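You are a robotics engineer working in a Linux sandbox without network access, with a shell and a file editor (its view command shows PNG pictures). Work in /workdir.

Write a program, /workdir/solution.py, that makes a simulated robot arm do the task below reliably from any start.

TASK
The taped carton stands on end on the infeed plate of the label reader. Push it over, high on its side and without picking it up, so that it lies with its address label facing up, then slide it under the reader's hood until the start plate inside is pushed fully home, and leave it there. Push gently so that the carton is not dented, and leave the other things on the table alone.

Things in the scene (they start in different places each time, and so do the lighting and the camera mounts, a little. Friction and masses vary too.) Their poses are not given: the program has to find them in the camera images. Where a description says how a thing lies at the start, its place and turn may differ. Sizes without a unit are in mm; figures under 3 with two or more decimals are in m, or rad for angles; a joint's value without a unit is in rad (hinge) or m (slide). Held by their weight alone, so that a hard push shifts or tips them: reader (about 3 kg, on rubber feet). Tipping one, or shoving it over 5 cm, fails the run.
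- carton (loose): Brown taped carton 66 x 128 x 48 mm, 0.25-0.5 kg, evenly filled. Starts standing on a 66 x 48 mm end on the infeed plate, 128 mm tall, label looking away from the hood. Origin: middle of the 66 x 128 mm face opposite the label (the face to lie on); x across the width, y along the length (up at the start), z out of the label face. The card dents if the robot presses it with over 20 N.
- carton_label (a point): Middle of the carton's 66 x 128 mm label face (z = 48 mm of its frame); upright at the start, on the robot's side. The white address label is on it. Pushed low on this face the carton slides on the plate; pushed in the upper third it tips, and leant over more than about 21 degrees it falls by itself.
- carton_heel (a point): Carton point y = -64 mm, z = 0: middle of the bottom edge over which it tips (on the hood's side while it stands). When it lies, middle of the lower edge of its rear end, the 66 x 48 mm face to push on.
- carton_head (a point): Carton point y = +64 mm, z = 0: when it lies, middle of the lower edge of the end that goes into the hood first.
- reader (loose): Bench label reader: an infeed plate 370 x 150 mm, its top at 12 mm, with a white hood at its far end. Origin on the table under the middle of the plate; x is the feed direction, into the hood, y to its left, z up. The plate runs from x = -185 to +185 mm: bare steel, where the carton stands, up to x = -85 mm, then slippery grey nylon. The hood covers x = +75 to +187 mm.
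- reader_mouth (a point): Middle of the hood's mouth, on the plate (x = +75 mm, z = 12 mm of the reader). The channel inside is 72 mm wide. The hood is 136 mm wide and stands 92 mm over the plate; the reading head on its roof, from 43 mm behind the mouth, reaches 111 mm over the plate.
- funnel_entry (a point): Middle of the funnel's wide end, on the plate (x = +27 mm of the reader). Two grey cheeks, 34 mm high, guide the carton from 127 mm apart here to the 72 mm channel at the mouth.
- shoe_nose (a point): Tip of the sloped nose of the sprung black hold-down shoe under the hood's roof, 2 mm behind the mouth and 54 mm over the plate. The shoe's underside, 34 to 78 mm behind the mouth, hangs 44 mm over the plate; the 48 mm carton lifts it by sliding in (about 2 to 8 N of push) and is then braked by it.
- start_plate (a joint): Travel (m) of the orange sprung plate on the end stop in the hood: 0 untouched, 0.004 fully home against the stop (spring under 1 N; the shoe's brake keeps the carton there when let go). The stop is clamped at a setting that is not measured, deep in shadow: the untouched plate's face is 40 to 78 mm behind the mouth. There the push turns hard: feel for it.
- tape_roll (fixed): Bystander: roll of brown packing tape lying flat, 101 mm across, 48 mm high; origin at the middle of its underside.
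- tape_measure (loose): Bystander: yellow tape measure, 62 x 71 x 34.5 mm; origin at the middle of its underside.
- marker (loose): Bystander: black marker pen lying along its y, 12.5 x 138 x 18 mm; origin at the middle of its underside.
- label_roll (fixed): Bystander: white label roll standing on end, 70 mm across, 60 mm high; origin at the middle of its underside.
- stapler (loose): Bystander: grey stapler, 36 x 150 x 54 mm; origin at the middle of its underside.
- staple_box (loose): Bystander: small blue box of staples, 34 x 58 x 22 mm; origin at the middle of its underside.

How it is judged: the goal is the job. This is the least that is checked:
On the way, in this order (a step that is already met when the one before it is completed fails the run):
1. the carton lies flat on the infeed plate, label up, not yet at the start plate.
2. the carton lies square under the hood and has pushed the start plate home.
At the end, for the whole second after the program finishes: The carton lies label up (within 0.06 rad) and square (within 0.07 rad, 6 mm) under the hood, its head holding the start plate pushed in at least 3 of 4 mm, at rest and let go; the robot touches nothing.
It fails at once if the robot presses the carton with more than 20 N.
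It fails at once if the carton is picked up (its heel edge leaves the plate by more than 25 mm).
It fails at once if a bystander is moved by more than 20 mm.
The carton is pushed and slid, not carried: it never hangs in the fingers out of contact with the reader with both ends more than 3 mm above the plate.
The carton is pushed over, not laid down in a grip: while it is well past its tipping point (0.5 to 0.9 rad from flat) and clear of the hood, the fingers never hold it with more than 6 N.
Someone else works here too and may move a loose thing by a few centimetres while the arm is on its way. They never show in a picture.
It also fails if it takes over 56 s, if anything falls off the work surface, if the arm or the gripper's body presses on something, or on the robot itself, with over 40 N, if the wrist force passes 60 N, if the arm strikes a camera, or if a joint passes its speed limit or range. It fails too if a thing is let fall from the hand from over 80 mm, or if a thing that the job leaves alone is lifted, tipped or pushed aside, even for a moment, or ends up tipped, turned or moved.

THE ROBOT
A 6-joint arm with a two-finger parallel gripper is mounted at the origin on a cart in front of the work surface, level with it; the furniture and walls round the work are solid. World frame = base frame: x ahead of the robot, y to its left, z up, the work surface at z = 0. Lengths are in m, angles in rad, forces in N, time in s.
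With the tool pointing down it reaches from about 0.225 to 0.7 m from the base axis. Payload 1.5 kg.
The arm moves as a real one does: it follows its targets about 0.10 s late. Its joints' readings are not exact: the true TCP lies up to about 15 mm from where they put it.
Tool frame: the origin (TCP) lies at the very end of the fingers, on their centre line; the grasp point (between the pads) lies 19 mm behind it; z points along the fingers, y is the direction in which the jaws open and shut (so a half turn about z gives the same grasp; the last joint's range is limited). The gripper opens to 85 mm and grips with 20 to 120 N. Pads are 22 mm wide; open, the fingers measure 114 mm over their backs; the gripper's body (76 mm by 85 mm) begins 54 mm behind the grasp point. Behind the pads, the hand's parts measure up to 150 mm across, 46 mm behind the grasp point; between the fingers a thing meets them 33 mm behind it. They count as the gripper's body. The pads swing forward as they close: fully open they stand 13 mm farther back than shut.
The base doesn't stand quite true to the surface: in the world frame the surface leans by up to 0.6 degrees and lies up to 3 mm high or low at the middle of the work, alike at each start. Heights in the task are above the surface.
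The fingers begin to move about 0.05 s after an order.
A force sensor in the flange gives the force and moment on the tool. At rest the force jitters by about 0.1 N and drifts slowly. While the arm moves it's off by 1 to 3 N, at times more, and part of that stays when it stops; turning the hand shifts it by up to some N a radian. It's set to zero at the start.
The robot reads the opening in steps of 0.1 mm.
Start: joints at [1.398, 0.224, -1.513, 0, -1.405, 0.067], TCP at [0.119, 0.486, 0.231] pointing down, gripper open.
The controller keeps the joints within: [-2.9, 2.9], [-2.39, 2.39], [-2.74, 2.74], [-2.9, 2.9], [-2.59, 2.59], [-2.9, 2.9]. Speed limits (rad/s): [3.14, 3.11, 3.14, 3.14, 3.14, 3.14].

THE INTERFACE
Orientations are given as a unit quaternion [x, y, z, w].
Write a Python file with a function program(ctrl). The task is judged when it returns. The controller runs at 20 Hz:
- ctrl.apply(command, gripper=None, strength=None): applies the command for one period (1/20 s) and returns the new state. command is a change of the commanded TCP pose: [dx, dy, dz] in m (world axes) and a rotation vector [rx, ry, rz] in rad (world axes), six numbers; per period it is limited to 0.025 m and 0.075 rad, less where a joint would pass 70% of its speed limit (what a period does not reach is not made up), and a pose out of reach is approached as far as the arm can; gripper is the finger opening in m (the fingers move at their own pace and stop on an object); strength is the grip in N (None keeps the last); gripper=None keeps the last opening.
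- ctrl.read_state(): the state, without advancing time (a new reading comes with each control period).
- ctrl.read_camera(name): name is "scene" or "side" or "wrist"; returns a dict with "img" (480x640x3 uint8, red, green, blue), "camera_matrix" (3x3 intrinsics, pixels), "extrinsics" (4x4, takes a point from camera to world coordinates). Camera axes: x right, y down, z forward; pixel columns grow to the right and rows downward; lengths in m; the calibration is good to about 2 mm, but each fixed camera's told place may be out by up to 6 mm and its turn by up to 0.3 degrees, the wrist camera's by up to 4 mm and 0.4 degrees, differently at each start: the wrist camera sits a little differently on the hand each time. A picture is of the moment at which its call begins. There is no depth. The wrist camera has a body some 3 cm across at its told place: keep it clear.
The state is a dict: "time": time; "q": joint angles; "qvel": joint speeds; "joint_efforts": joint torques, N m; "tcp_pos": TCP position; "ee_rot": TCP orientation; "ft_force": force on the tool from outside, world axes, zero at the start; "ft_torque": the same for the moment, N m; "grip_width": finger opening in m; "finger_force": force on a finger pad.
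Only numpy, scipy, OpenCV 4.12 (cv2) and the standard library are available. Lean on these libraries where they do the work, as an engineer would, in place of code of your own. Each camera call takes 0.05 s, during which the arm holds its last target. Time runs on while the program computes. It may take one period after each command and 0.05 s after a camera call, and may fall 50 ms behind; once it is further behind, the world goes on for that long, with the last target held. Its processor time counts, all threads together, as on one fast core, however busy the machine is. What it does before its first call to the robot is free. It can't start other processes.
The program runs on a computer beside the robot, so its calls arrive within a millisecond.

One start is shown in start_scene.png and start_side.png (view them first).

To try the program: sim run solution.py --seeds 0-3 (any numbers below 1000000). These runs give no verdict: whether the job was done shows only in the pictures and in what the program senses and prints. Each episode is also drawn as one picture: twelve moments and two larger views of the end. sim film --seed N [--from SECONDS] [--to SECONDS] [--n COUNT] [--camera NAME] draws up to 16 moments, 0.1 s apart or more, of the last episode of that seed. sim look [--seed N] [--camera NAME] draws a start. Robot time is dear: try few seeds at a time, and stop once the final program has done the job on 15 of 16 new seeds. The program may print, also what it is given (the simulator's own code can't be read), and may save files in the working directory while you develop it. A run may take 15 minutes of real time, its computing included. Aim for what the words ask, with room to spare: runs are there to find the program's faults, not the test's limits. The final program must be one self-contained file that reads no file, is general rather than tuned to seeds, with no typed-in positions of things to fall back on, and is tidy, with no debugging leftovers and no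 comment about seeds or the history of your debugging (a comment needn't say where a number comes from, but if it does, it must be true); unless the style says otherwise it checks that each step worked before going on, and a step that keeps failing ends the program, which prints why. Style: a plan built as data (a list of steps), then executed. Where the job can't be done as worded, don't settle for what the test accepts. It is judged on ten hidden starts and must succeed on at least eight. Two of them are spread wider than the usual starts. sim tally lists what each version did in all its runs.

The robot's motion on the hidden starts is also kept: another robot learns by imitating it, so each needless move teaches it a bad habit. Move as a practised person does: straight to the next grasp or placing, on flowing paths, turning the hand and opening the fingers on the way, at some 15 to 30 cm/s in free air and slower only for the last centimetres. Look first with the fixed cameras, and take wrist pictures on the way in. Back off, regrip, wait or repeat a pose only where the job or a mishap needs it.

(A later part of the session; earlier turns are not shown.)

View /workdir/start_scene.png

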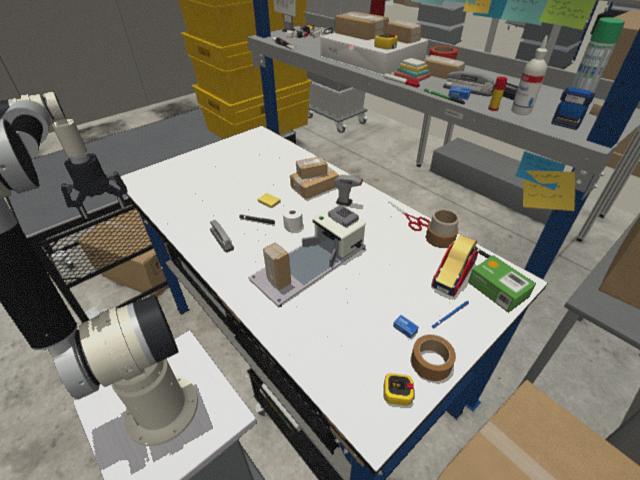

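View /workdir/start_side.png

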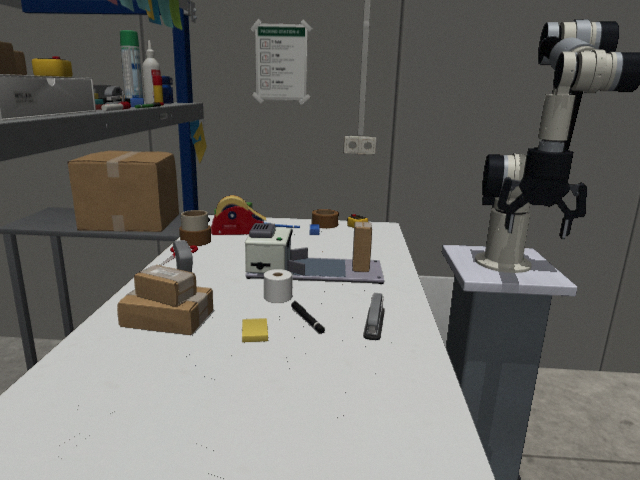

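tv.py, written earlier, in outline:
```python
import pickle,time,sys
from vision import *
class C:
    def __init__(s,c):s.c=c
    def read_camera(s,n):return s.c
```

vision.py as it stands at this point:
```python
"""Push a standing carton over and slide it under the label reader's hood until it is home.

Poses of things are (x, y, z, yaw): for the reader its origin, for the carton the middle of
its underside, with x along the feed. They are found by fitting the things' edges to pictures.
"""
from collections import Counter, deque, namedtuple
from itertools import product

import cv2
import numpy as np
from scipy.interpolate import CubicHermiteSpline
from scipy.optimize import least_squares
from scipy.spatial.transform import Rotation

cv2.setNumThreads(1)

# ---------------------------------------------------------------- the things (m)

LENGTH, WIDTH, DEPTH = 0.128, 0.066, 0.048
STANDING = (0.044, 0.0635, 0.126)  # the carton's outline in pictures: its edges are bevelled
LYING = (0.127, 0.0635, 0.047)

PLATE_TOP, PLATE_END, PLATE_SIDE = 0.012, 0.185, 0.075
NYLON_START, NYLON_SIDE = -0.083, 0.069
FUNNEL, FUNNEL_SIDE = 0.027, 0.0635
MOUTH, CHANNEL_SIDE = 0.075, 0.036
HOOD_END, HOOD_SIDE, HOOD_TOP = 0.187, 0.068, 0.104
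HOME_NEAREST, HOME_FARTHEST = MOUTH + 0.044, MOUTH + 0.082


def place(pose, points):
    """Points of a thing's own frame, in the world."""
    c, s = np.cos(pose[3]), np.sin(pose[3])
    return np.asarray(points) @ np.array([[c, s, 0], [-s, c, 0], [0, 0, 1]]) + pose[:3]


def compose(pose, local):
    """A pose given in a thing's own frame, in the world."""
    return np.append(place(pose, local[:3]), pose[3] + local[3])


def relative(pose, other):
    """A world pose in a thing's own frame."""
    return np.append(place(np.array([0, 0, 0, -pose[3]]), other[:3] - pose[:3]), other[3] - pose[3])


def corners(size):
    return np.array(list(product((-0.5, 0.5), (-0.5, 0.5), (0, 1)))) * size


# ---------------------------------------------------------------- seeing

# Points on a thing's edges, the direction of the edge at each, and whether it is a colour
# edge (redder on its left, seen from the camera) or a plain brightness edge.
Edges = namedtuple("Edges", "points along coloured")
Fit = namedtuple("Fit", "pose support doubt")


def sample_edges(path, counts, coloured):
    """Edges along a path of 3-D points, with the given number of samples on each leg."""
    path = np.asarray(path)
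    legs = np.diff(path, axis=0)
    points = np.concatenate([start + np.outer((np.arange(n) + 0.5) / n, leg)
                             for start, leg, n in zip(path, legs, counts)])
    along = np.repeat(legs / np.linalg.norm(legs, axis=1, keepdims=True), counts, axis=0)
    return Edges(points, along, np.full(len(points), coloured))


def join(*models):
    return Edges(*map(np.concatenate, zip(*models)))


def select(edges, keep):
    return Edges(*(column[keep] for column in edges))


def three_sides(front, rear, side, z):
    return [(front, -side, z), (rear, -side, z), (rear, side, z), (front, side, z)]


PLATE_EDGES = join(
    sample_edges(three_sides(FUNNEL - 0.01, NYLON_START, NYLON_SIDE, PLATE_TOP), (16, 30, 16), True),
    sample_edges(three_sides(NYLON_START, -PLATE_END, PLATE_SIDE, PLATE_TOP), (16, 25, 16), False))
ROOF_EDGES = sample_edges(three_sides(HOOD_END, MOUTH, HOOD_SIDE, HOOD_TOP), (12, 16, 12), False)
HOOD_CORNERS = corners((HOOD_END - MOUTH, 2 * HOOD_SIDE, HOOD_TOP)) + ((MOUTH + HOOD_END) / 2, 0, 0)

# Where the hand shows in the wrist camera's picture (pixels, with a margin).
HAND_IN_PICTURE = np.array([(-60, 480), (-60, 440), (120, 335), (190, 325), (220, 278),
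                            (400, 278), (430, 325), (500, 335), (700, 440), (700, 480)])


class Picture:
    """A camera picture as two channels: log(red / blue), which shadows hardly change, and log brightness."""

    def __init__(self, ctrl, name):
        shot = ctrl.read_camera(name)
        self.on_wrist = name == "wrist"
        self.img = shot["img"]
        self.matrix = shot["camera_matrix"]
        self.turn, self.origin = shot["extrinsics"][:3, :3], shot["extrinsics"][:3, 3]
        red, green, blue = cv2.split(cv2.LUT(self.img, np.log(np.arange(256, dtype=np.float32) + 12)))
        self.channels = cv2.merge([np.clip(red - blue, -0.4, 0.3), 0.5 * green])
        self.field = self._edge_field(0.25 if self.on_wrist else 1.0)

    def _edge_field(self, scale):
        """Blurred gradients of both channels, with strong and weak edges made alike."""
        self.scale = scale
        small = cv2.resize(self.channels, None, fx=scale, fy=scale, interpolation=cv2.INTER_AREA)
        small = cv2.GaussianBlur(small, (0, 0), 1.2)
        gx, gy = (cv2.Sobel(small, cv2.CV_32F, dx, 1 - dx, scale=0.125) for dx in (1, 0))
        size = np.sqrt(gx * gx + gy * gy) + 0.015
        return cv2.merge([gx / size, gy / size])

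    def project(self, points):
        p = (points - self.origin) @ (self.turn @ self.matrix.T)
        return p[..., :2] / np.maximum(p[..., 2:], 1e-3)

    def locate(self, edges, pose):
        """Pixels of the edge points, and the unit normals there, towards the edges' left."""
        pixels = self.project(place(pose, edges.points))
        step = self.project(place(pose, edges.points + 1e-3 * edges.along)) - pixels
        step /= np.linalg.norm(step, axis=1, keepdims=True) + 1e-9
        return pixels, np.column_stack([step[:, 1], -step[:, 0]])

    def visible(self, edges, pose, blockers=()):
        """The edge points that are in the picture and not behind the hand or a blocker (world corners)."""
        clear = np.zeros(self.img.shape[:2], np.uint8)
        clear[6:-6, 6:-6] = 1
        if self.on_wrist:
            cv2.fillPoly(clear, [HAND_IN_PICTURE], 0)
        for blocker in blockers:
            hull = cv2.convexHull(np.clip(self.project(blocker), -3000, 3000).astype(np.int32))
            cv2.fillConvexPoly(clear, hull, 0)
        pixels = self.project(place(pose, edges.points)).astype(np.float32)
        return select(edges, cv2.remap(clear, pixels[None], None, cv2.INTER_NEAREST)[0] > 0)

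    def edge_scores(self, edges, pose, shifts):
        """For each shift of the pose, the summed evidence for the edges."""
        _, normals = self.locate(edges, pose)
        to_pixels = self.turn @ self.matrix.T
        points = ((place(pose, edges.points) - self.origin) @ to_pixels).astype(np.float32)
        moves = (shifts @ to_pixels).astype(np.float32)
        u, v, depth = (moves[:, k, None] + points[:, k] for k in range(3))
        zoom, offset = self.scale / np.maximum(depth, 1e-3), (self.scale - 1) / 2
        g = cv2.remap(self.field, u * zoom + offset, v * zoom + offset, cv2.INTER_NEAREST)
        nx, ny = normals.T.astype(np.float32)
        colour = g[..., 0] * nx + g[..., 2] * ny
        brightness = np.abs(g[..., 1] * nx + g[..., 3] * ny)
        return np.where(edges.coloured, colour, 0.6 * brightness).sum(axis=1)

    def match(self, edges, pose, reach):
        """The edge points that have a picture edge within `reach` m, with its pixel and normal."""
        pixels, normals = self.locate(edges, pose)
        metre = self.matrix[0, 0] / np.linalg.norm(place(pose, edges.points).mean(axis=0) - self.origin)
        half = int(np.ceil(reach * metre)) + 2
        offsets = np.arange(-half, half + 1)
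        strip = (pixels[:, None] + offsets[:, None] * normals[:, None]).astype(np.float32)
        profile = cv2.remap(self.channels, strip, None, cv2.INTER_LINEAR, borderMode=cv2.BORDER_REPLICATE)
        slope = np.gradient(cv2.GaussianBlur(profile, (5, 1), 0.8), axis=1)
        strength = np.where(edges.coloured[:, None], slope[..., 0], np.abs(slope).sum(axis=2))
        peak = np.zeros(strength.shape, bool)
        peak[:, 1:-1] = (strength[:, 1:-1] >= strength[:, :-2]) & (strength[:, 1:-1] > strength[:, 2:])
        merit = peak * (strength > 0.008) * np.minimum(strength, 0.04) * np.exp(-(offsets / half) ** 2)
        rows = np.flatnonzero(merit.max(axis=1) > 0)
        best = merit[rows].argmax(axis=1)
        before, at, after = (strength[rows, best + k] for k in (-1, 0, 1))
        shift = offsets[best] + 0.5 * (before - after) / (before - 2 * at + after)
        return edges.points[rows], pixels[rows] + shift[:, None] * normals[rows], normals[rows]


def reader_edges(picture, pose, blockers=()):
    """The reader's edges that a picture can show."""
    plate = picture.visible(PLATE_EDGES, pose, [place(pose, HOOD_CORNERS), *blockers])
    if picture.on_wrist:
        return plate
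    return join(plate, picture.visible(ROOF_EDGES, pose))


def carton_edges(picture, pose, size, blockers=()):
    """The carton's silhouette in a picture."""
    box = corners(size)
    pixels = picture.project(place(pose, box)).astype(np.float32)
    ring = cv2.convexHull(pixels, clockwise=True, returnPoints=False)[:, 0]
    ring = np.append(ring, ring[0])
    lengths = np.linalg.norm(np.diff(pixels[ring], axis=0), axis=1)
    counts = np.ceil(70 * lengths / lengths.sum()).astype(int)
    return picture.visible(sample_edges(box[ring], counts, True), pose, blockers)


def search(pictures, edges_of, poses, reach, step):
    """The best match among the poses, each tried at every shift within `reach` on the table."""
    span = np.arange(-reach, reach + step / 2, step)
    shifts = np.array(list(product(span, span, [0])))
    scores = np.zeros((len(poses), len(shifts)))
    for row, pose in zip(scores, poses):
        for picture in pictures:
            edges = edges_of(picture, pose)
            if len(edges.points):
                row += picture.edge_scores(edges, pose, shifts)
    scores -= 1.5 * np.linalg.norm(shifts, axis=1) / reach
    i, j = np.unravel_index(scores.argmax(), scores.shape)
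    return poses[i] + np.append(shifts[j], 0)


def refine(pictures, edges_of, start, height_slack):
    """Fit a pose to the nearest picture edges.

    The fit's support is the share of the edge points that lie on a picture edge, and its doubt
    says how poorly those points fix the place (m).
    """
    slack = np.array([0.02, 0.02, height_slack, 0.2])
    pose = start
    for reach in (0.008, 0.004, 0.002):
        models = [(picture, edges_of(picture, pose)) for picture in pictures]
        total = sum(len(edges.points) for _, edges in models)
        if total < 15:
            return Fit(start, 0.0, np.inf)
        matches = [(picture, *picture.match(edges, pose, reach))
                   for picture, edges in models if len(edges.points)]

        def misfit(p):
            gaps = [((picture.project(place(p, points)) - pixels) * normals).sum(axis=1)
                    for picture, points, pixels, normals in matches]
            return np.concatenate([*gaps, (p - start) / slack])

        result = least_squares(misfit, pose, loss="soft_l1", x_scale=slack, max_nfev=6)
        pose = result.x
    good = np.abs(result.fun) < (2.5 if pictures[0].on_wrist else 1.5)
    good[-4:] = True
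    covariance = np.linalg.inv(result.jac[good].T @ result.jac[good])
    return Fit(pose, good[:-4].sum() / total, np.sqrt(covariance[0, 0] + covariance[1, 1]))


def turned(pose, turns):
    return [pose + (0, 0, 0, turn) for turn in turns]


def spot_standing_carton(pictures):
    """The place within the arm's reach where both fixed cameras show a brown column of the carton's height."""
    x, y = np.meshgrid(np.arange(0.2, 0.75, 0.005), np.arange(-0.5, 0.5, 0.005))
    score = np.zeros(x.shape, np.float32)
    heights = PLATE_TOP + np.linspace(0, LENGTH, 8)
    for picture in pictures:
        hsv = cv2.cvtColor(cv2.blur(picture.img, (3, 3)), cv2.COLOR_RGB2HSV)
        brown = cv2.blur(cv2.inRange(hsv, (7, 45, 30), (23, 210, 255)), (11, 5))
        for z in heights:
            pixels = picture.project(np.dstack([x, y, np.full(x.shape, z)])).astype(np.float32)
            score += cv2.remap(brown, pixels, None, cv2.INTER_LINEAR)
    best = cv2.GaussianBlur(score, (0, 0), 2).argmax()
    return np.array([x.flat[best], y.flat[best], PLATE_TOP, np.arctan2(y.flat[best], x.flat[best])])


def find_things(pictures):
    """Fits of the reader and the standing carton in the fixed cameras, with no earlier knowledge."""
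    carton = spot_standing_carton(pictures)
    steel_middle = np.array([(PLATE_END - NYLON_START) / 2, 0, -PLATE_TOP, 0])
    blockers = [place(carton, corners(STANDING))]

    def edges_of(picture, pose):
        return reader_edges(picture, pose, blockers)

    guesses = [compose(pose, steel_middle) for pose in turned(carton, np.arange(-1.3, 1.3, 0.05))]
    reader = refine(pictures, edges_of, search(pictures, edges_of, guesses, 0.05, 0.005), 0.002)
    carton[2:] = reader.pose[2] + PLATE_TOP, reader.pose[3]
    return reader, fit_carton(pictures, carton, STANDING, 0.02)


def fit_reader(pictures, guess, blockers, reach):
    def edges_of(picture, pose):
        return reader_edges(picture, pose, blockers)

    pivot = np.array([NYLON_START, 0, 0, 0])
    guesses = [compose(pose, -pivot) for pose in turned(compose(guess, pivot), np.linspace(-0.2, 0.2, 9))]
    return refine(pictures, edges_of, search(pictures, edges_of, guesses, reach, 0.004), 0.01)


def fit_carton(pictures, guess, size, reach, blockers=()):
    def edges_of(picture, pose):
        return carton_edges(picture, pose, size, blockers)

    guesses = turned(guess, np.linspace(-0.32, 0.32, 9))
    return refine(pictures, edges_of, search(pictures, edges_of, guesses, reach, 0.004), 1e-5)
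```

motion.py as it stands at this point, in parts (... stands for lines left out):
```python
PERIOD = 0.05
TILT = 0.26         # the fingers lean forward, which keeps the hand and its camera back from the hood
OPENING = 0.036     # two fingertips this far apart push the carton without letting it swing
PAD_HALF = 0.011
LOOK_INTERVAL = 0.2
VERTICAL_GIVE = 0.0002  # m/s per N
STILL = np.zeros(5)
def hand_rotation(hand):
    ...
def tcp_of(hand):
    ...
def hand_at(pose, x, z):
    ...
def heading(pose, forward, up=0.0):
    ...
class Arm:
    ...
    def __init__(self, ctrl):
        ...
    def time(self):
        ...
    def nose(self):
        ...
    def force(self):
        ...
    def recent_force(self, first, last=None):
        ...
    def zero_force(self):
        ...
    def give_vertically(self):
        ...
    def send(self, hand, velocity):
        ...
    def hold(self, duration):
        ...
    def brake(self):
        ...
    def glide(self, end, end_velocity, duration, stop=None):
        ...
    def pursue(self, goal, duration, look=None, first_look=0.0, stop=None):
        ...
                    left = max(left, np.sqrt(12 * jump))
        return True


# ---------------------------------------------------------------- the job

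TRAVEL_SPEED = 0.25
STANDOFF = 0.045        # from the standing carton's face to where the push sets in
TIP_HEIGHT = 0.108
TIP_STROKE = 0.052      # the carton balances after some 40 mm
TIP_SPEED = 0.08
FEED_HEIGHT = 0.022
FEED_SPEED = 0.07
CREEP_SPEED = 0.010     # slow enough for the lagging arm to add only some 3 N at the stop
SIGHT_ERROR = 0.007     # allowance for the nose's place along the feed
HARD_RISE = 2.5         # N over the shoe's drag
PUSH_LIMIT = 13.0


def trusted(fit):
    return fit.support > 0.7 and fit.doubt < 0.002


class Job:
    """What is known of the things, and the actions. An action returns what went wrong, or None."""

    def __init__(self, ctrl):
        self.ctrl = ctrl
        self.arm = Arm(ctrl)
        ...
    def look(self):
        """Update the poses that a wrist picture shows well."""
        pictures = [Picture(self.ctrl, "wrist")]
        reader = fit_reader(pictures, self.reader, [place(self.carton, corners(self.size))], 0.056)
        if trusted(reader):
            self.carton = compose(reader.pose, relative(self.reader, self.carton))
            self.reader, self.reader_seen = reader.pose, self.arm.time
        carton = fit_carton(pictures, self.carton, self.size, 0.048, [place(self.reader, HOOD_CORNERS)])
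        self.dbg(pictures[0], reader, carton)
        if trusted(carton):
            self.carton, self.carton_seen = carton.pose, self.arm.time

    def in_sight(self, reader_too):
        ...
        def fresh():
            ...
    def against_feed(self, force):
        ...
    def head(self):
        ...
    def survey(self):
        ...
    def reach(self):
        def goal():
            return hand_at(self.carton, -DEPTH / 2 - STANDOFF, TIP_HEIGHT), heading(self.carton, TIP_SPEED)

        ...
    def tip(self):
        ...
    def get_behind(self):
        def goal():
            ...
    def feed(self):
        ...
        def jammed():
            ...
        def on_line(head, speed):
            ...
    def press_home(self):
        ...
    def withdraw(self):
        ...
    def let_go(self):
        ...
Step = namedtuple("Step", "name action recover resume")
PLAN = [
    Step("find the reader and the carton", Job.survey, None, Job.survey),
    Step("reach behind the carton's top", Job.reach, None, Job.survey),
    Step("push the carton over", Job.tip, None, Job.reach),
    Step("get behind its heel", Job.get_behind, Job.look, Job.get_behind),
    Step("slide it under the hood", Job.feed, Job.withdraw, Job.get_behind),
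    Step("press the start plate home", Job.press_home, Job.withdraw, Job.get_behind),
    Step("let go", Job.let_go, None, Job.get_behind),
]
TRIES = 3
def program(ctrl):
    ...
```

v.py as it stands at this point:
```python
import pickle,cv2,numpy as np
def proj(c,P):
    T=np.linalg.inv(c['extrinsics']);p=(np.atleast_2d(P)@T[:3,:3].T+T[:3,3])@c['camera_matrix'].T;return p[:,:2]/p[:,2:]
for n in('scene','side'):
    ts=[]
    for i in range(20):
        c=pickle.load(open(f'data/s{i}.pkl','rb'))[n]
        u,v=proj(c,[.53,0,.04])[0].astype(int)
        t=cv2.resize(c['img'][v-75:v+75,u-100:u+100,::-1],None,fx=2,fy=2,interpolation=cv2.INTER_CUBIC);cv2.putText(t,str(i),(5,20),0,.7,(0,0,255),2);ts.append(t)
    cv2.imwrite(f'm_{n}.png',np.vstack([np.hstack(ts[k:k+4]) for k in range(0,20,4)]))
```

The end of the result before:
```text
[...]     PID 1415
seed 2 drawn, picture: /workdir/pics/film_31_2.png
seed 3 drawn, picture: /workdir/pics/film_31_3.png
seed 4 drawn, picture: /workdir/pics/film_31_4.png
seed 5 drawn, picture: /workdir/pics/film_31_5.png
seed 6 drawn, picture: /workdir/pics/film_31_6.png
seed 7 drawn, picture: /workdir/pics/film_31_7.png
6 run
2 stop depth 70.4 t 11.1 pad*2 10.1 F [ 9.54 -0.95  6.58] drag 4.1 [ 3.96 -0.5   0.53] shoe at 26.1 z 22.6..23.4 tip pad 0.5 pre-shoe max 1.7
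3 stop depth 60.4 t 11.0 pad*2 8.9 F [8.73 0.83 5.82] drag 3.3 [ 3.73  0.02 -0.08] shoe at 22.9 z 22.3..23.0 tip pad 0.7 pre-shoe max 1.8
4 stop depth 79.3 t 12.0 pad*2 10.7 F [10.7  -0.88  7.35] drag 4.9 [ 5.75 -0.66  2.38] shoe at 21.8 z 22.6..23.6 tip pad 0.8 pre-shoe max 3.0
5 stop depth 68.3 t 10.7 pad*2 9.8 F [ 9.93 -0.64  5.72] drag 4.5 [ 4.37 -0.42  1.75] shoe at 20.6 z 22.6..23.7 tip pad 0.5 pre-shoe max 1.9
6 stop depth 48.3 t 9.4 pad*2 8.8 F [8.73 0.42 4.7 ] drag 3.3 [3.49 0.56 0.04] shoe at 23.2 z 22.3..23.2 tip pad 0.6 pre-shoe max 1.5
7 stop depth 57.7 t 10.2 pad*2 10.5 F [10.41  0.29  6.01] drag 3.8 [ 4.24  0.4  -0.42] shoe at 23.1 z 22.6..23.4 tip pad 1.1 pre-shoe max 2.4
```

```bash
cd /workdir; cat > sh.py <<'E'
from tv import *
ts=[]
for a in sys.argv[1:]:
    sd,k=map(int,a.split(':'));t,c,r,ca,size=pickle.load(open(f'data/r{sd}.pkl','rb'))['p'][k]
    ts.append(draw(Picture(C(c),'wrist'),r,ca,size,1)[:380])
ts+=[ts[0]*0]*(-len(ts)%3)
cv2.imwrite('a.png',np.vstack([np.hstack(ts[k:k+3]) for k in range(0,len(ts),3)]))
E
python3 sh.py 6:0 6:3 6:4 6:5 6:8 6:9 4:8 5:3 2:8
```

View /workdir/a.png

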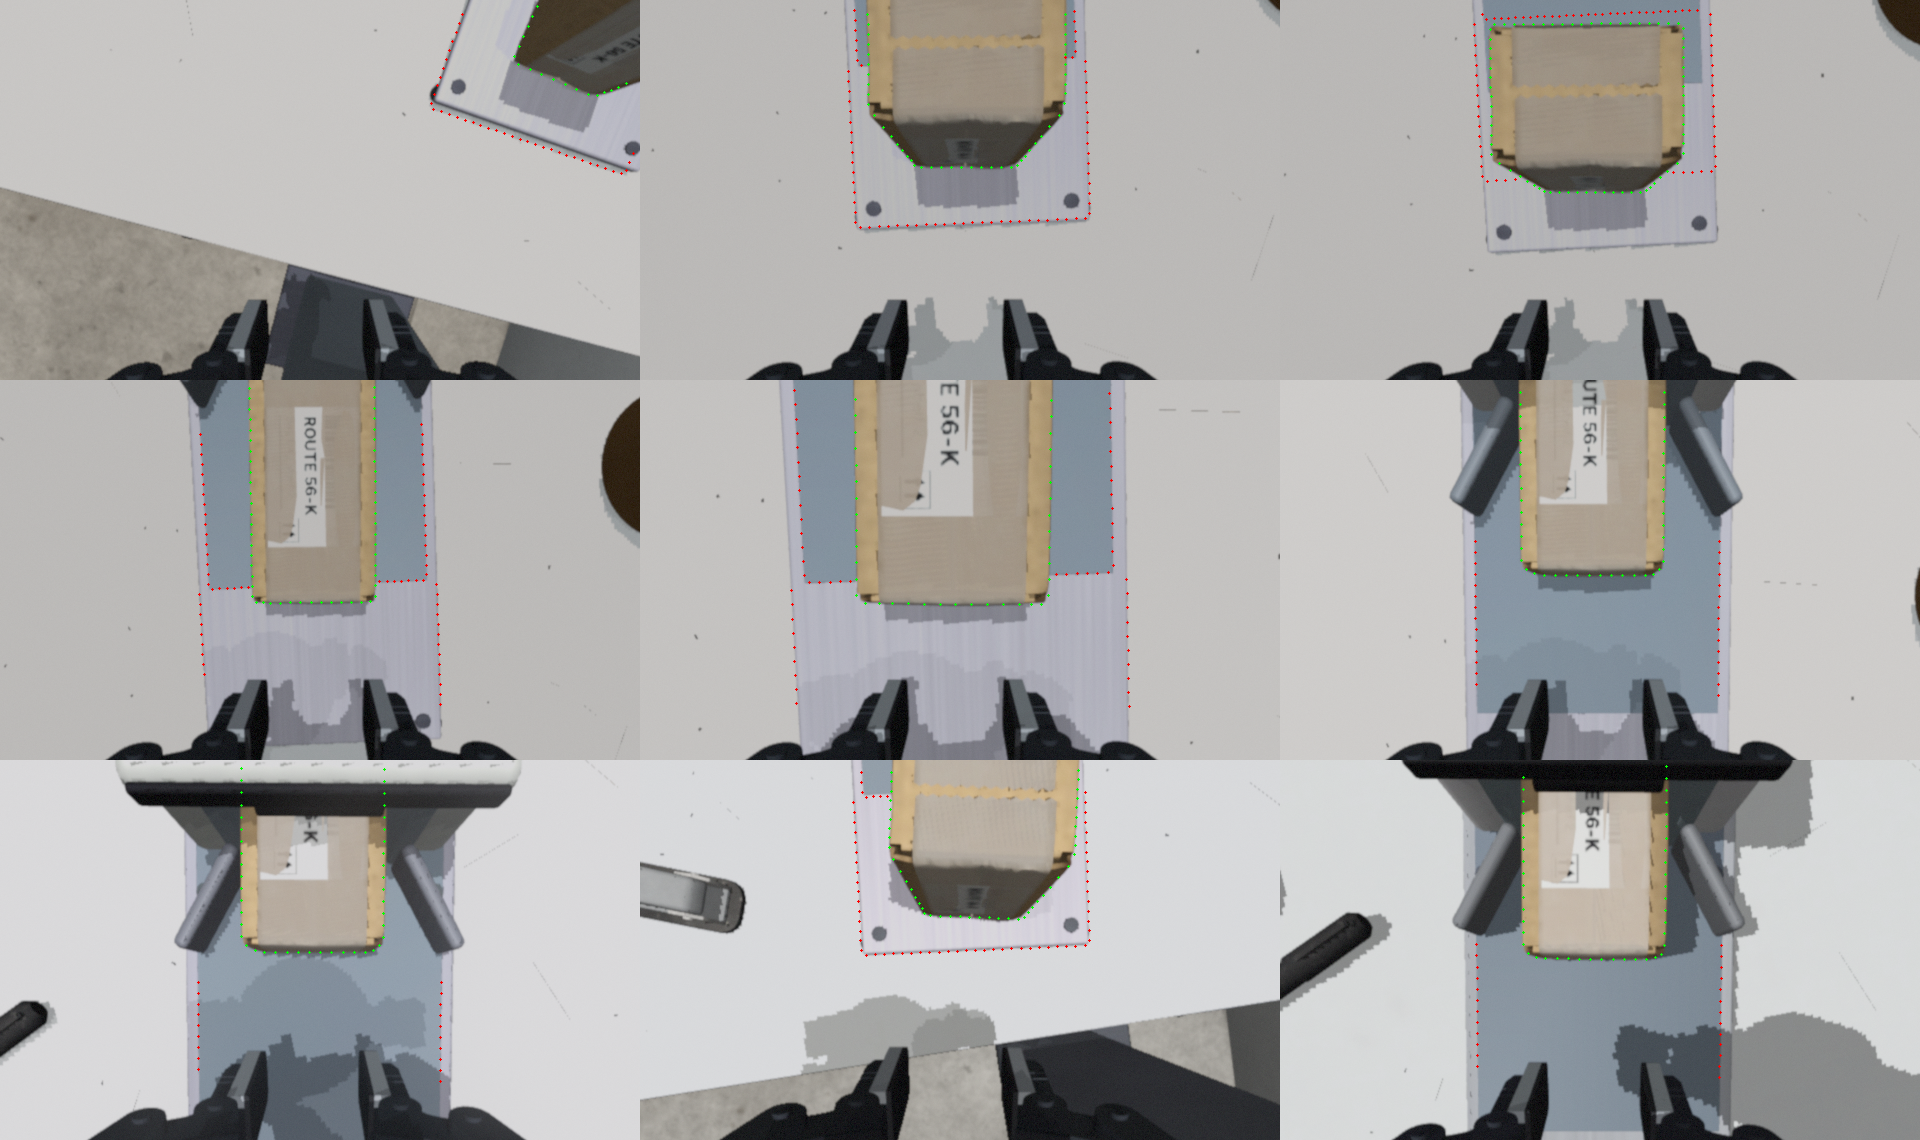

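```bash
cd /workdir; python3 - <<'E'
s=open('vision.py').read()
a=s.index("    def visible(");b=s.index("    def edge_scores(")
s=s[:a]+'''    def hide(self, *blockers):
        """From now on ignore the picture's rim, the hand and the blockers (each a set of world corners)."""
        self.clear = np.zeros(self.img.shape[:2], np.uint8)
        self.clear[6:-6, 6:-6] = 1
        if self.on_wrist:
            cv2.fillPoly(self.clear, [HAND_IN_PICTURE], 0)
        for blocker in blockers:
            hull = cv2.convexHull(np.clip(self.project(blocker), -3000, 3000).astype(np.int32))
            cv2.fillConvexPoly(self.clear, hull, 0)
        small = cv2.resize(self.clear, self.field.shape[1::-1], interpolation=cv2.INTER_NEAREST)
        self.clear_field = self.field * small[..., None]

    def visible(self, edges, pose):
        pixels = self.project(place(pose, edges.points)).astype(np.float32)
        keep = cv2.remap(self.clear, pixels[None], None, cv2.INTER_NEAREST)[0] > 0
        return Edges(*(column[keep] for column in edges))

'''+s[b:]
s=s.replace("cv2.remap(self.field, u","cv2.remap(self.clear_field, u")
s=s.replace('''def select(edges, keep):
    return Edges(*(column[keep] for column in edges))


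''','')
s=s.replace('''        self.field = self._edge_field(0.25 if self.on_wrist else 1.0)

    def _edge_field(self, scale):
        """Blurred gradients of both channels, with strong and weak edges made alike."""
        self.scale = scale
        small = cv2.resize(self.channels, None, fx=scale, fy=scale, interpolation=cv2.INTER_AREA)
''','''        self.scale = 0.25 if self.on_wrist else 1.0
        self.field = self.edge_field()
        self.clear = self.clear_field = None

    def edge_field(self):
        """Blurred gradients of both channels, with strong and weak edges made alike."""
        small = cv2.resize(self.channels, None, fx=self.scale, fy=self.scale, interpolation=cv2.INTER_AREA)
''')
s=s.replace("ROOF_EDGES = sample_edges(three_sides(HOOD_END, MOUTH, HOOD_SIDE, HOOD_TOP), (12, 16, 12), False)","PLATE_AND_ROOF_EDGES = join(\n    PLATE_EDGES, sample_edges(three_sides(HOOD_END, MOUTH, HOOD_SIDE, HOOD_TOP), (12, 16, 12), False))")
a=s.index("def reader_edges(");b=s.index("def carton_edges(")
s=s[:a]+'''def reader_edges(picture, _pose):
    return PLATE_EDGES if picture.on_wrist else PLATE_AND_ROOF_EDGES


'''+s[b:]
s=s.replace("def carton_edges(picture, pose, size, blockers=()):","def carton_edges(size, picture, pose):").replace("picture.visible(sample_edges(box[ring], counts, True), pose, blockers)","sample_edges(box[ring], counts, True)")
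a=s.index("def search(");b=s.index("def refine(")
s=s[:a]+'''def search(pictures, edges_of, poses, reach):
    """The best match among the poses, each tried at every shift within `reach` on the table."""
    span = np.arange(-reach, reach + 0.002, 0.004)
    shifts = np.array(list(product(span, span, [0])))
    scores = np.array([sum(picture.edge_scores(edges_of(picture, pose), pose, shifts) for picture in pictures)
                       for pose in poses])
    scores -= 1.5 * np.linalg.norm(shifts, axis=1) / reach
    i, j = np.unravel_index(scores.argmax(), scores.shape)
    return poses[i] + np.append(shifts[j], 0)


'''+s[b:]
s=s.replace("def refine(pictures, edges_of, start, height_slack):","def refine(pictures, edges_of, start, height_slack=1e-5):")
s=s.replace("[(picture, edges_of(picture, pose)) for","[(picture, picture.visible(edges_of(picture, pose), pose)) for")
a=s.index("def find_things(")
s=s[:a]+'''def fit_carton(pictures, guess, size, reader, reach):
    for picture in pictures:
        picture.hide(place(reader, HOOD_CORNERS))
    edges_of = partial(carton_edges, size)
    guesses = turned(guess, np.linspace(-0.32, 0.32, 9))
    return refine(pictures, edges_of, search(pictures, edges_of, guesses, reach))


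def fit_reader(pictures, guess, turns, carton, size):
    """The reader's fit near a guess, which is also tried turned about the carton."""
    for picture in pictures:
        picture.hide(place(carton, corners(np.add(size, 0.004))))
    guesses = [compose(pose, relative(carton, guess)) for pose in turned(carton, turns)]
    return refine(pictures, reader_edges, search(pictures, reader_edges, guesses, 0.06), 0.01)


def on_plate(carton, reader):
    return np.array([carton[0], carton[1], reader[2] + PLATE_TOP, carton[3]])


def find_things(pictures):
    """Fits of the reader and the standing carton in the fixed cameras, with no earlier knowledge."""
    carton = spot_standing_carton(pictures)
    around_carton = compose(carton, np.array([(PLATE_END - NYLON_START) / 2, 0, -PLATE_TOP, 0]))
    reader = fit_reader(pictures, around_carton, np.arange(-1.3, 1.3, 0.05), carton, STANDING)
    carton[3] = reader.pose[3]
    return reader, fit_carton(pictures, on_plate(carton, reader.pose), STANDING, reader.pose, 0.02)


def track_things(picture, reader, carton, size):
    """Fits of the reader and the carton in a wrist picture; either may have moved some centimetres."""
    found = fit_carton([picture], carton, size, reader, 0.06)
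    if found.support > 0.5:
        carton = found.pose
    reader_fit = fit_reader([picture], reader, np.linspace(-0.24, 0.24, 9), carton, size)
    if trusted(reader_fit):
        found = fit_carton([picture], on_plate(carton, reader_fit.pose), size, reader_fit.pose, 0.012)
    return reader_fit, found


def trusted(fit):
    return fit.support > 0.75 and fit.doubt < 0.001
'''
s=s.replace("from itertools","from functools import partial\nfrom itertools")
open('vision.py','w').write(s)
s=open('motion.py').read()
s=s.replace('''def trusted(fit):
    return fit.support > 0.7 and fit.doubt < 0.002


''','')
a=s.index('        pictures = [Picture(self.ctrl, "wrist")]');b=s.index("        if trusted(carton):")
s=s[:a]+'''        picture = Picture(self.ctrl, "wrist")
        reader, carton = track_things(picture, self.reader, self.carton, self.size)
        self.dbg(picture, reader, carton)
        if trusted(reader):
            self.carton = compose(reader.pose, relative(self.reader, self.carton))
            self.reader, self.reader_seen = reader.pose, self.arm.time
'''+s[b:]
s=s.replace("return hand_at(self.carton, -DEPTH / 2 - STANDOFF, TIP_HEIGHT), heading(self.carton, TIP_SPEED)","return (hand_at(self.carton, -DEPTH / 2 - STANDOFF, TIP_HEIGHT + 0.018),\n                    heading(self.carton, TIP_SPEED, -0.06))").replace("STANDOFF = 0.045 ","STANDOFF = 0.040 ")
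open('motion.py','w').write(s)
E
cat > tv.py <<'E'
import pickle,time,sys
from vision import *
np.set_printoptions(precision=4,suppress=True,linewidth=200)
class C:
    def __init__(s,c):s.c=c
    def read_camera(s,n):return s.c
def draw(p,r,c,size,z=2):
    im=cv2.resize(p.img[...,::-1],None,fx=z,fy=z,interpolation=cv2.INTER_CUBIC)
    for e,po,col in((reader_edges(p,r),r,(0,0,255)),(carton_edges(size,p,c),c,(0,255,0))):
        for q in p.project(place(po,e.points)).clip(-999,3000): cv2.circle(im,tuple(((q+.5)*z-.5).round().astype(int).tolist()),1,col,-1)
    return im
if __name__=='__main__':
  for i in range(20):
    d=pickle.load(open(f'data/s{i}.pkl','rb'));t=time.process_time()
    ps=[Picture(C(d[n]),n) for n in('scene','side')]
    r,c=find_things(ps)
    print(i,r.pose,'%.2f %.4f'%r[1:],relative(r.pose,c.pose),'%.2f %.4f'%c[1:],'%.2fs'%(time.process_time()-t))
E
cat > tw.py <<'E'
from tv import *
rng=np.random.default_rng(0);bad=0;n=0;T=[];miss=0
for sd in sys.argv[1:]:
    P=pickle.load(open(f'data/r{sd}.pkl','rb'))['p']
    rt=[p for p in P if p[4]==LYING][0][2]
    st=[p for p in P if p[4]==STANDING];ct=st[-1][3]
    for k,(t,c,r,ca,size) in enumerate(P[:-1]):
        truth=ct if size==STANDING else ca;res=''
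        for j in range(8):
            a=rng.uniform(0,6.3);d=np.r_[np.cos(a),np.sin(a),0,0]*.05*(j>0);d[2]=rng.uniform(-.012,.012)*(size==STANDING);d[3]=rng.uniform(-.2,.2)*(j>0)
            cg=truth+d;rg=compose(cg,relative(truth,rt)) if j%2 else rt+[0,0,d[2],0]
            t0=time.process_time();R,Cc=track_things(Picture(C(c),'wrist'),rg,cg,size);T.append(time.process_time()-t0)
            for f,tr in((R,rt),(Cc,truth)):
                e=f.pose-tr;wrong=np.linalg.norm(e[:2])>.009 or abs(e[3])>.07
                res+=('X' if wrong else '.') if trusted(f) else '-'
                if wrong and trusted(f):print('   ',e,f[1:])
            res+=' '
        print(sd,k,res)
print(np.mean(T),np.max(T))
E
export OMP_NUM_THREADS=1 OPENBLAS_NUM_THREADS=1; python3 tv.py; python3 tw.py 2 3 4 5 6 7
```

```text
0 [ 0.5911  0.0473 -0.0058 -0.2551] 0.90 0.0007 [-0.1256  0.0051  0.012   0.1455] 0.92 0.0009 0.21s
1 [0.6103 0.0772 0.0008 0.2333] 0.97 0.0007 [-0.1397 -0.0002  0.012  -0.0504] 0.89 0.0009 0.20s
2 [ 0.5859  0.1319 -0.0049 -0.2093] 0.80 0.0008 [-0.1302  0.0087  0.012  -0.1138] 0.95 0.0010 0.19s
3 [ 0.5802 -0.0832  0.0047  0.0511] 0.94 0.0006 [-0.143   0.0031  0.012  -0.1238] 0.95 0.0007 0.19s
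4 [ 0.5768  0.112  -0.003  -0.2217] 0.85 0.0007 [-0.1312  0.0024  0.012  -0.0469] 0.81 0.0010 0.19s
5 [ 0.5197  0.2134 -0.001  -0.1128] 0.98 0.0006 [-0.1418 -0.0009  0.012  -0.0988] 0.97 0.0010 0.19s
6 [ 0.5828 -0.0061  0.0009 -0.0566] 0.89 0.0007 [-0.1242  0.0017  0.012  -0.0533] 0.93 0.0010 0.19s
7 [ 0.581   0.0393 -0.0004 -0.1493] 0.95 0.0007 [-0.1378  0.0066  0.012   0.0768] 0.95 0.0009 0.20s
8 [0.589  0.0773 0.0046 0.1584] 0.94 0.0007 [-0.1294 -0.0013  0.012  -0.1327] 0.76 0.0011 0.25s
9 [ 0.6173  0.0676 -0.0077  0.1367] 0.95 0.0006 [-0.1336  0.0049  0.012  -0.0672] 0.95 0.0008 0.25s
10 [ 0.6108  0.0234 -0.0047 -0.1673] 0.89 0.0007 [-0.1319 -0.0038  0.012   0.0516] 0.92 0.0010 0.26s
11 [ 0.5363  0.116   0.0018 -0.2419] 0.82 0.0007 [-0.1313  0.011   0.012  -0.4234] 0.65 0.0012 0.24s
12 [ 0.5203  0.1963 -0.0011 -0.1614] 0.96 0.0006 [-0.1362 -0.0024  0.012  -0.0696] 0.94 0.0011 0.24s
13 [ 0.619   0.0923  0.0015 -0.1177] 0.95 0.0007 [-0.1392  0.0131  0.012  -0.0038] 0.79 0.0010 0.25s
14 [ 0.5777 -0.0578 -0.0017  0.185 ] 0.91 0.0007 [-0.1339  0.0033  0.012  -0.1259] 0.93 0.0007 0.25s
15 [ 0.5892  0.1035 -0.0026 -0.2412] 0.90 0.0007 [-0.1303 -0.0068  0.012   0.0863] 0.89 0.0010 0.22s
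16 [ 0.5948 -0.0539  0.0028 -0.0881] 0.93 0.0007 [-0.133  -0.0099  0.012   0.0171] 0.93 0.0008 0.22s
17 [ 0.599   0.0329  0.0049 -0.051 ] 0.92 0.0007 [-0.1385  0.002   0.012   0.0965] 0.93 0.0008 0.21s
18 [ 0.6282  0.0753 -0.0042 -0.1761] 0.91 0.0007 [-0.1265 -0.0032  0.012   0.0732] 0.85 0.0009 0.23s
19 [ 0.608   0.0176 -0.0016 -0.2519] 0.75 0.0008 [-0.1344  0.0097  0.012   0.1066] 0.54 0.0020 0.22s
2 0 -- -- -- -- -- -- -- -- 
2 1 .. .. .. .. .. .. .. .. 
2 2 .. .. .. .. .- -- .. .. 
2 3 .. -- .. -- -- .. .. .. 
2 4 .. .. .. .. .. .. .. .. 
2 5 .. .. .. .. .. .. .. .. 
2 6 .. .. .. -- .. .. .. .. 
    [ 0.0166 -0.0029  0.0002  0.0029] (np.float64(0.7608695652173914), np.float64(0.00041907498837239014))
2 7 .. .. .. .. .. X- .. .. 
3 0 -. -. .. .. .. .. .. -. 
3 1 .. .. .. .. .. .. .. .. 
    [-0.0032  0.0024 -0.0003  0.1675] (np.float64(0.7948717948717948), np.float64(0.00035098747025401203))
    [-0.0032  0.0023 -0.0005  0.1696] (np.float64(0.7948717948717948), np.float64(0.00035144477890638114))
3 2 .X .. .. .X .. .. .. .. 
3 3 .. .. .. .- .. .. .. .- 
3 4 .. .. .. .. .. .. .. .. 
3 5 .. .. .. .. .. .- .. .. 
3 6 .. .. .- .. .. .. .. .. 
3 7 .. -- .. .. -- -- .. -- 
4 0 -- -- -- -- -- -- -- -- 
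4 1 .. .. .. .. .. .. .. -. 
4 2 .. -. .. .. .. -. .. .. 
4 3 .. .. .. .. .. .. .. -- 
4 4 .. .. .. .. .. .. .. .. 
4 5 .. .. .. .. .. .. .. .. 
4 6 .. .. .. .. .. .. .. .. 
    [ 0.0164 -0.0028  0.      0.0021] (np.float64(0.7659574468085106), np.float64(0.00042700683843723404))
    [ 0.0159 -0.0033  0.0002 -0.0015] (np.float64(0.7884615384615384), np.float64(0.0003744401039597218))
4 7 .. .. X- .. .. X- .. .. 
    [-0.0075  0.0073  0.0096 -0.0103] (np.float64(0.9534883720930233), np.float64(0.0007579804407843564))
    [-0.0076  0.0072  0.0097 -0.0107] (np.float64(0.9523809523809523), np.float64(0.0007765826421941276))
    [-0.0079  0.0078  0.0108 -0.0061] (np.float64(0.975609756097561), np.float64(0.0007626421083074543))
    [-0.0079  0.0077  0.0105 -0.0084] (np.float64(0.975), np.float64(0.0007826366932533008))
5 0 .. .. X. X. .. -. X. X. 
5 1 .. -. .. .. .. -. .. -. 
    [-0.0002  0.0022 -0.0018  0.0791] (np.float64(0.7894736842105263), np.float64(0.000391535386316371))
    [-0.0003  0.0022 -0.0016  0.0775] (np.float64(0.7894736842105263), np.float64(0.0003905980431172445))
5 2 .. -- .X .. .. .X .. -- 
5 3 .. -- -- .. -- -- -- -- 
5 4 .. .. .. .. .. .. .. .. 
5 5 .. .. .. .. .. .. .. .. 
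5 6 .. .. .. .. -- .. .. .. 
5 7 .. .- -- .. .. .. .. .. 
    [ 0.0097 -0.0032 -0.0148 -0.0296] (np.float64(1.0), np.float64(0.00045684220477314544))
    [ 0.0097 -0.0033 -0.015  -0.0294] (np.float64(1.0), np.float64(0.0004583483307189614))
6 0 .. -. .. .X .. .X -. -. 
6 1 .. .. .. .. .. .. .. .. 
6 2 .. .. .. .. .. .. .. -. 
6 3 .. -- .. -- .. .. .. .. 
    [ 0.0353 -0.0061  0.0094 -0.0247] (np.float64(0.7611940298507462), np.float64(0.0006461477371000958))
6 4 .. .. -- -- -- .- X- -. 
6 5 .. .. .. .. .. .. .. .. 
6 6 .. .. .. .. .. .. .. .. 
    [ 0.0271 -0.0012  0.0002  0.0003] (np.float64(0.8269230769230769), np.float64(0.00039253350736210614))
6 7 .. X- .. .. .. .. .. .. 
    [ 0.0274 -0.001  -0.      0.0018] (np.float64(0.8181818181818182), np.float64(0.00039436542182141697))
6 8 .. .. -- .. .. -- X- .. 
7 0 -- -- -- -- -- -. -- -- 
7 1 .. .. .. .. .. .. .. -. 
7 2 .. .. .. .- .. -- .. .. 
7 3 .. .. .. .. .. .. .. .. 
7 4 .. .. .. .. .. .. .. .. 
    [ 0.0094 -0.0009 -0.      0.0004] (np.float64(0.8846153846153846), np.float64(0.0004106149832057865))
7 5 .. .. .. .. .. .. .. X- 
    [ 0.0108 -0.0007 -0.0001  0.0019] (np.float64(0.8541666666666666), np.float64(0.0004044617197666846))
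    [ 0.0108 -0.0007 -0.0001  0.0019] (np.float64(0.8541666666666666), np.float64(0.0004039290843239202))
7 6 .. X- .. .. .. X- .. .. 
7 7 .. .. .. .. .. .. .. .. 
0.04024744505357144 0.04901696599999994
```

```bash
cd /workdir; python3 - <<'E'
s=open('vision.py').read()
s=s.replace('''        return edges.points[rows], pixels[rows] + shift[:, None] * normals[rows], normals[rows]''','''        return subset(edges, rows), pixels[rows] + shift[:, None] * normals[rows], normals[rows]''')
s=s.replace('''        keep = cv2.remap(self.clear, pixels[None], None, cv2.INTER_NEAREST)[0] > 0
        return Edges(*(column[keep] for column in edges))''','''        return subset(edges, cv2.remap(self.clear, pixels[None], None, cv2.INTER_NEAREST)[0] > 0)''')
s=s.replace('''def three_sides(''','''def subset(edges, rows):
    return Edges(*(column[rows] for column in edges))


def three_sides(''')
a=s.index("def refine(");b=s.index("def turned(")
s=s[:a]+'''def refine(pictures, edges_of, start, height_slack=1e-5):
    """Fit a pose to the nearest picture edges.

    The fit's support is the share of the visible edge points that lie on a picture edge, taken
    for the worse of the lengthwise and the crosswise edges. Its doubt says how poorly those
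    points fix the place (m).
    """
    slack = np.array([0.02, 0.02, height_slack, 0.2])
    pose = start
    for reach in (0.008, 0.004, 0.002):
        models = [picture.visible(edges_of(picture, pose), pose) for picture in pictures]
        if min(len(edges.points) for edges in models) < 15:
            return Fit(start, 0.0, np.inf)
        matches = [picture.match(edges, pose, reach) for picture, edges in zip(pictures, models)]

        def misfit(p):
            gaps = [((picture.project(place(p, edges.points)) - pixels) * normals).sum(axis=1)
                    for picture, (edges, pixels, normals) in zip(pictures, matches)]
            return np.concatenate([*gaps, (p - start) / slack])

        result = least_squares(misfit, pose, loss="soft_l1", x_scale=slack, max_nfev=6)
        pose = result.x
    good = np.abs(result.fun[:-4]) < (3.0 if pictures[0].on_wrist else 1.5)
    matched = np.abs(join(*(edges for edges, _, _ in matches)).along[good, :2]).sum(axis=0)
    shown = np.abs(join(*models).along[:, :2]).sum(axis=0)
    jacobian = result.jac[np.append(good, [True] * 4)]
    covariance = np.linalg.inv(jacobian.T @ jacobian)
    return Fit(pose, (matched / np.maximum(shown, 1)).min(), np.sqrt(covariance[0, 0] + covariance[1, 1]))


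'''+s[b:]
s=s.replace('''    guesses = turned(guess, np.linspace(-0.32, 0.32, 9))
    return refine(pictures, edges_of, search(pictures, edges_of, guesses, reach))''','''    # The silhouette changes with the place, so a wide search is followed by a narrow one.
    rough = search(pictures, edges_of, turned(guess, np.linspace(-0.3, 0.3, 5)), reach)
    close = search(pictures, edges_of, turned(rough, np.linspace(-0.16, 0.16, 5)), 0.016)
    return refine(pictures, edges_of, close)''')
a=s.index("    found = fit_carton([picture], carton");b=s.index("def trusted(")
s=s[:a]+'''    rough = fit_carton([picture], carton, size, reader, 0.06)
    reader_fit = fit_reader([picture], reader, np.linspace(-0.24, 0.24, 9), rough.pose, size)
    if not trusted(reader_fit):
        return reader_fit, rough
    picture.hide(place(reader_fit.pose, HOOD_CORNERS))
    return reader_fit, refine([picture], partial(carton_edges, size), on_plate(rough.pose, reader_fit.pose))


'''+s[b:]
s=s.replace("fit.support > 0.75","fit.support > 0.7")
open('vision.py','w').write(s)
s=open('tw.py').read()
s=s.replace("res+=('X' if wrong else '.') if trusted(f) else '-'","ok=trusted(f) and trusted(Cc);res+=('X' if wrong else '.') if ok else '-'").replace("if wrong and trusted(f)","if wrong and ok")
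open('tw.py','w').write(s)
E
export OMP_NUM_THREADS=1 OPENBLAS_NUM_THREADS=1; python3 tv.py; python3 tw.py 2 3 4 5 6 7
```

```text
0 [ 0.5911  0.0473 -0.0058 -0.2551] 0.89 0.0007 [-0.1256  0.0051  0.012   0.1456] 0.93 0.0009 0.22s
1 [0.6103 0.0772 0.0008 0.2333] 0.96 0.0007 [-0.1396 -0.0001  0.012  -0.0453] 0.94 0.0008 0.20s
2 [ 0.5859  0.1319 -0.0049 -0.2093] 0.79 0.0008 [-0.1302  0.0085  0.012  -0.1183] 0.97 0.0010 0.22s
3 [ 0.5802 -0.0832  0.0047  0.0511] 0.93 0.0006 [-0.143   0.0031  0.012  -0.1238] 0.83 0.0007 0.21s
4 [ 0.5768  0.112  -0.003  -0.2217] 0.82 0.0007 [-0.1312  0.0024  0.012  -0.0469] 0.69 0.0010 0.21s
5 [ 0.5197  0.2134 -0.001  -0.1128] 0.96 0.0006 [-0.1418 -0.0009  0.012  -0.0986] 0.94 0.0010 0.19s
6 [ 0.5828 -0.0061  0.0009 -0.0566] 0.89 0.0007 [-0.1242  0.0017  0.012  -0.0533] 0.86 0.0010 0.21s
7 [ 0.581   0.0393 -0.0004 -0.1493] 0.93 0.0007 [-0.1378  0.0066  0.012   0.0768] 0.91 0.0009 0.21s
8 [0.589  0.0773 0.0046 0.1584] 0.92 0.0007 [-0.1294 -0.0013  0.012  -0.133 ] 0.52 0.0011 0.21s
9 [ 0.6173  0.0676 -0.0077  0.1367] 0.94 0.0006 [-0.1336  0.0049  0.012  -0.0675] 0.90 0.0008 0.21s
10 [ 0.6108  0.0234 -0.0047 -0.1673] 0.88 0.0007 [-0.1319 -0.0038  0.012   0.0516] 0.85 0.0010 0.20s
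11 [ 0.5363  0.116   0.0018 -0.2419] 0.74 0.0007 [-0.1314  0.011   0.012  -0.4272] 0.69 0.0012 0.21s
12 [ 0.5203  0.1963 -0.0011 -0.1614] 0.95 0.0006 [-0.1362 -0.0024  0.012  -0.0699] 0.94 0.0011 0.21s
13 [ 0.619   0.0923  0.0015 -0.1177] 0.91 0.0007 [-0.1392  0.0131  0.012  -0.0038] 0.65 0.0010 0.21s
14 [ 0.5777 -0.0578 -0.0017  0.185 ] 0.90 0.0007 [-0.1339  0.0033  0.012  -0.1257] 0.82 0.0007 0.20s
15 [ 0.5892  0.1035 -0.0026 -0.2412] 0.89 0.0007 [-0.1303 -0.0068  0.012   0.0861] 0.83 0.0010 0.20s
16 [ 0.5948 -0.0539  0.0028 -0.0881] 0.89 0.0007 [-0.133  -0.0099  0.012   0.0171] 0.94 0.0008 0.20s
17 [ 0.599   0.0329  0.0049 -0.051 ] 0.87 0.0007 [-0.1385  0.002   0.012   0.0963] 0.97 0.0008 0.21s
18 [ 0.6282  0.0753 -0.0042 -0.1761] 0.88 0.0007 [-0.1265 -0.0032  0.012   0.0732] 0.68 0.0009 0.21s
19 [ 0.608   0.0176 -0.0016 -0.2519] 0.55 0.0008 [-0.1323 -0.0017  0.012  -0.3301] 0.50 0.0011 0.23s
2 0 -- -- -- -- -- -- -- -- 
2 1 .. .. .. .. .. .. .. .. 
2 2 .. .. .. .. -- -- .. .. 
2 3 .. .. .. .. .. .. .. .. 
2 4 .. .. .. .. .. .. .. .. 
2 5 .. .. .. .. .. .. .. .. 
2 6 .. .. .. .. .. .. .. .. 
2 7 .. .. .. .. .. .. .. .. 
3 0 -. -. .. .. .. .. .. -. 
3 1 .. .. .. .. .. .. .. .. 
3 2 .. .. .. -- .. .. .. .. 
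3 3 .. .. .. .. .. .. .. -- 
3 4 .. .. .. .. .. .. .. .. 
3 5 .. .. .. .. .. .. .. .. 
3 6 .. .. -- .. .. .. .. .. 
3 7 .. .. .. .. .. .. .. .. 
4 0 -- -- -- -- -- -- -- -- 
4 1 .. .. .. .. .. .. .. -. 
4 2 .. -. .. .. .. -- .. .. 
4 3 .. .. .. .. .. .. .. -- 
4 4 .. .. .. .. .. .. .. .. 
4 5 .. .. .. .. .. .. .. .. 
4 6 .. .. .. .. .. .. .. .. 
4 7 .. .. .. .. .. .. .. .. 
    [-0.0075  0.0073  0.0096 -0.0103] (np.float64(0.9230769230769231), np.float64(0.0007568215829964632))
    [-0.0076  0.0072  0.0096 -0.0108] (np.float64(0.9230769230769231), np.float64(0.0007762878770439887))
    [-0.0079  0.0078  0.0108 -0.0061] (np.float64(0.9655172413793104), np.float64(0.0007626421083074543))
    [-0.0079  0.0077  0.0105 -0.0084] (np.float64(0.9642857142857143), np.float64(0.0007827045353779507))
5 0 .. .. X. X. .. -. X. X. 
5 1 .. -. .. .. .. -. .. -. 
5 2 -- -- -- -- -- -- .. -- 
5 3 .. .. .. .. -- -- .. -- 
5 4 .. .. .. .. .. .. .. .. 
5 5 .. .. -- -- .. .. .. .. 
5 6 .. .. .. .. .. .. .. .. 
5 7 .. .. .. .. .. .. .. .. 
    [ 0.0097 -0.0033 -0.0149 -0.0278] (np.float64(1.0), np.float64(0.00046371390093975556))
    [ 0.0097 -0.0033 -0.015  -0.0292] (np.float64(1.0), np.float64(0.0004580248010951478))
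6 0 .. -. .. .X .. .X -. -. 
6 1 .. .. .. .. .. .. .. .. 
6 2 .. .. .. -- -- -- .. -- 
6 3 .. -- .. -- .. .. .. .. 
6 4 .. .. .. .. .. .. .. -. 
6 5 .. .. .. .. .. .. .. .. 
6 6 .. .. .. .. .. .. .. .. 
6 7 .. .. .. .. .. .. .. .. 
6 8 .. .. .. .. .. .. .. .. 
7 0 -- -- -- -- -- -. -- -- 
7 1 .. .. .. .. .. .. .. -. 
7 2 .. .. .. -- .. -- .. .. 
7 3 .. .. .. .. .. .. .. .. 
7 4 .. .. .. .. .. .. .. .. 
7 5 .. .. .. .. .. .. .. .. 
7 6 .. .. .. .. .. .. .. .. 
7 7 .. .. .. .. .. .. .. .. 
0.03628148016836735 0.04804408699999918
```

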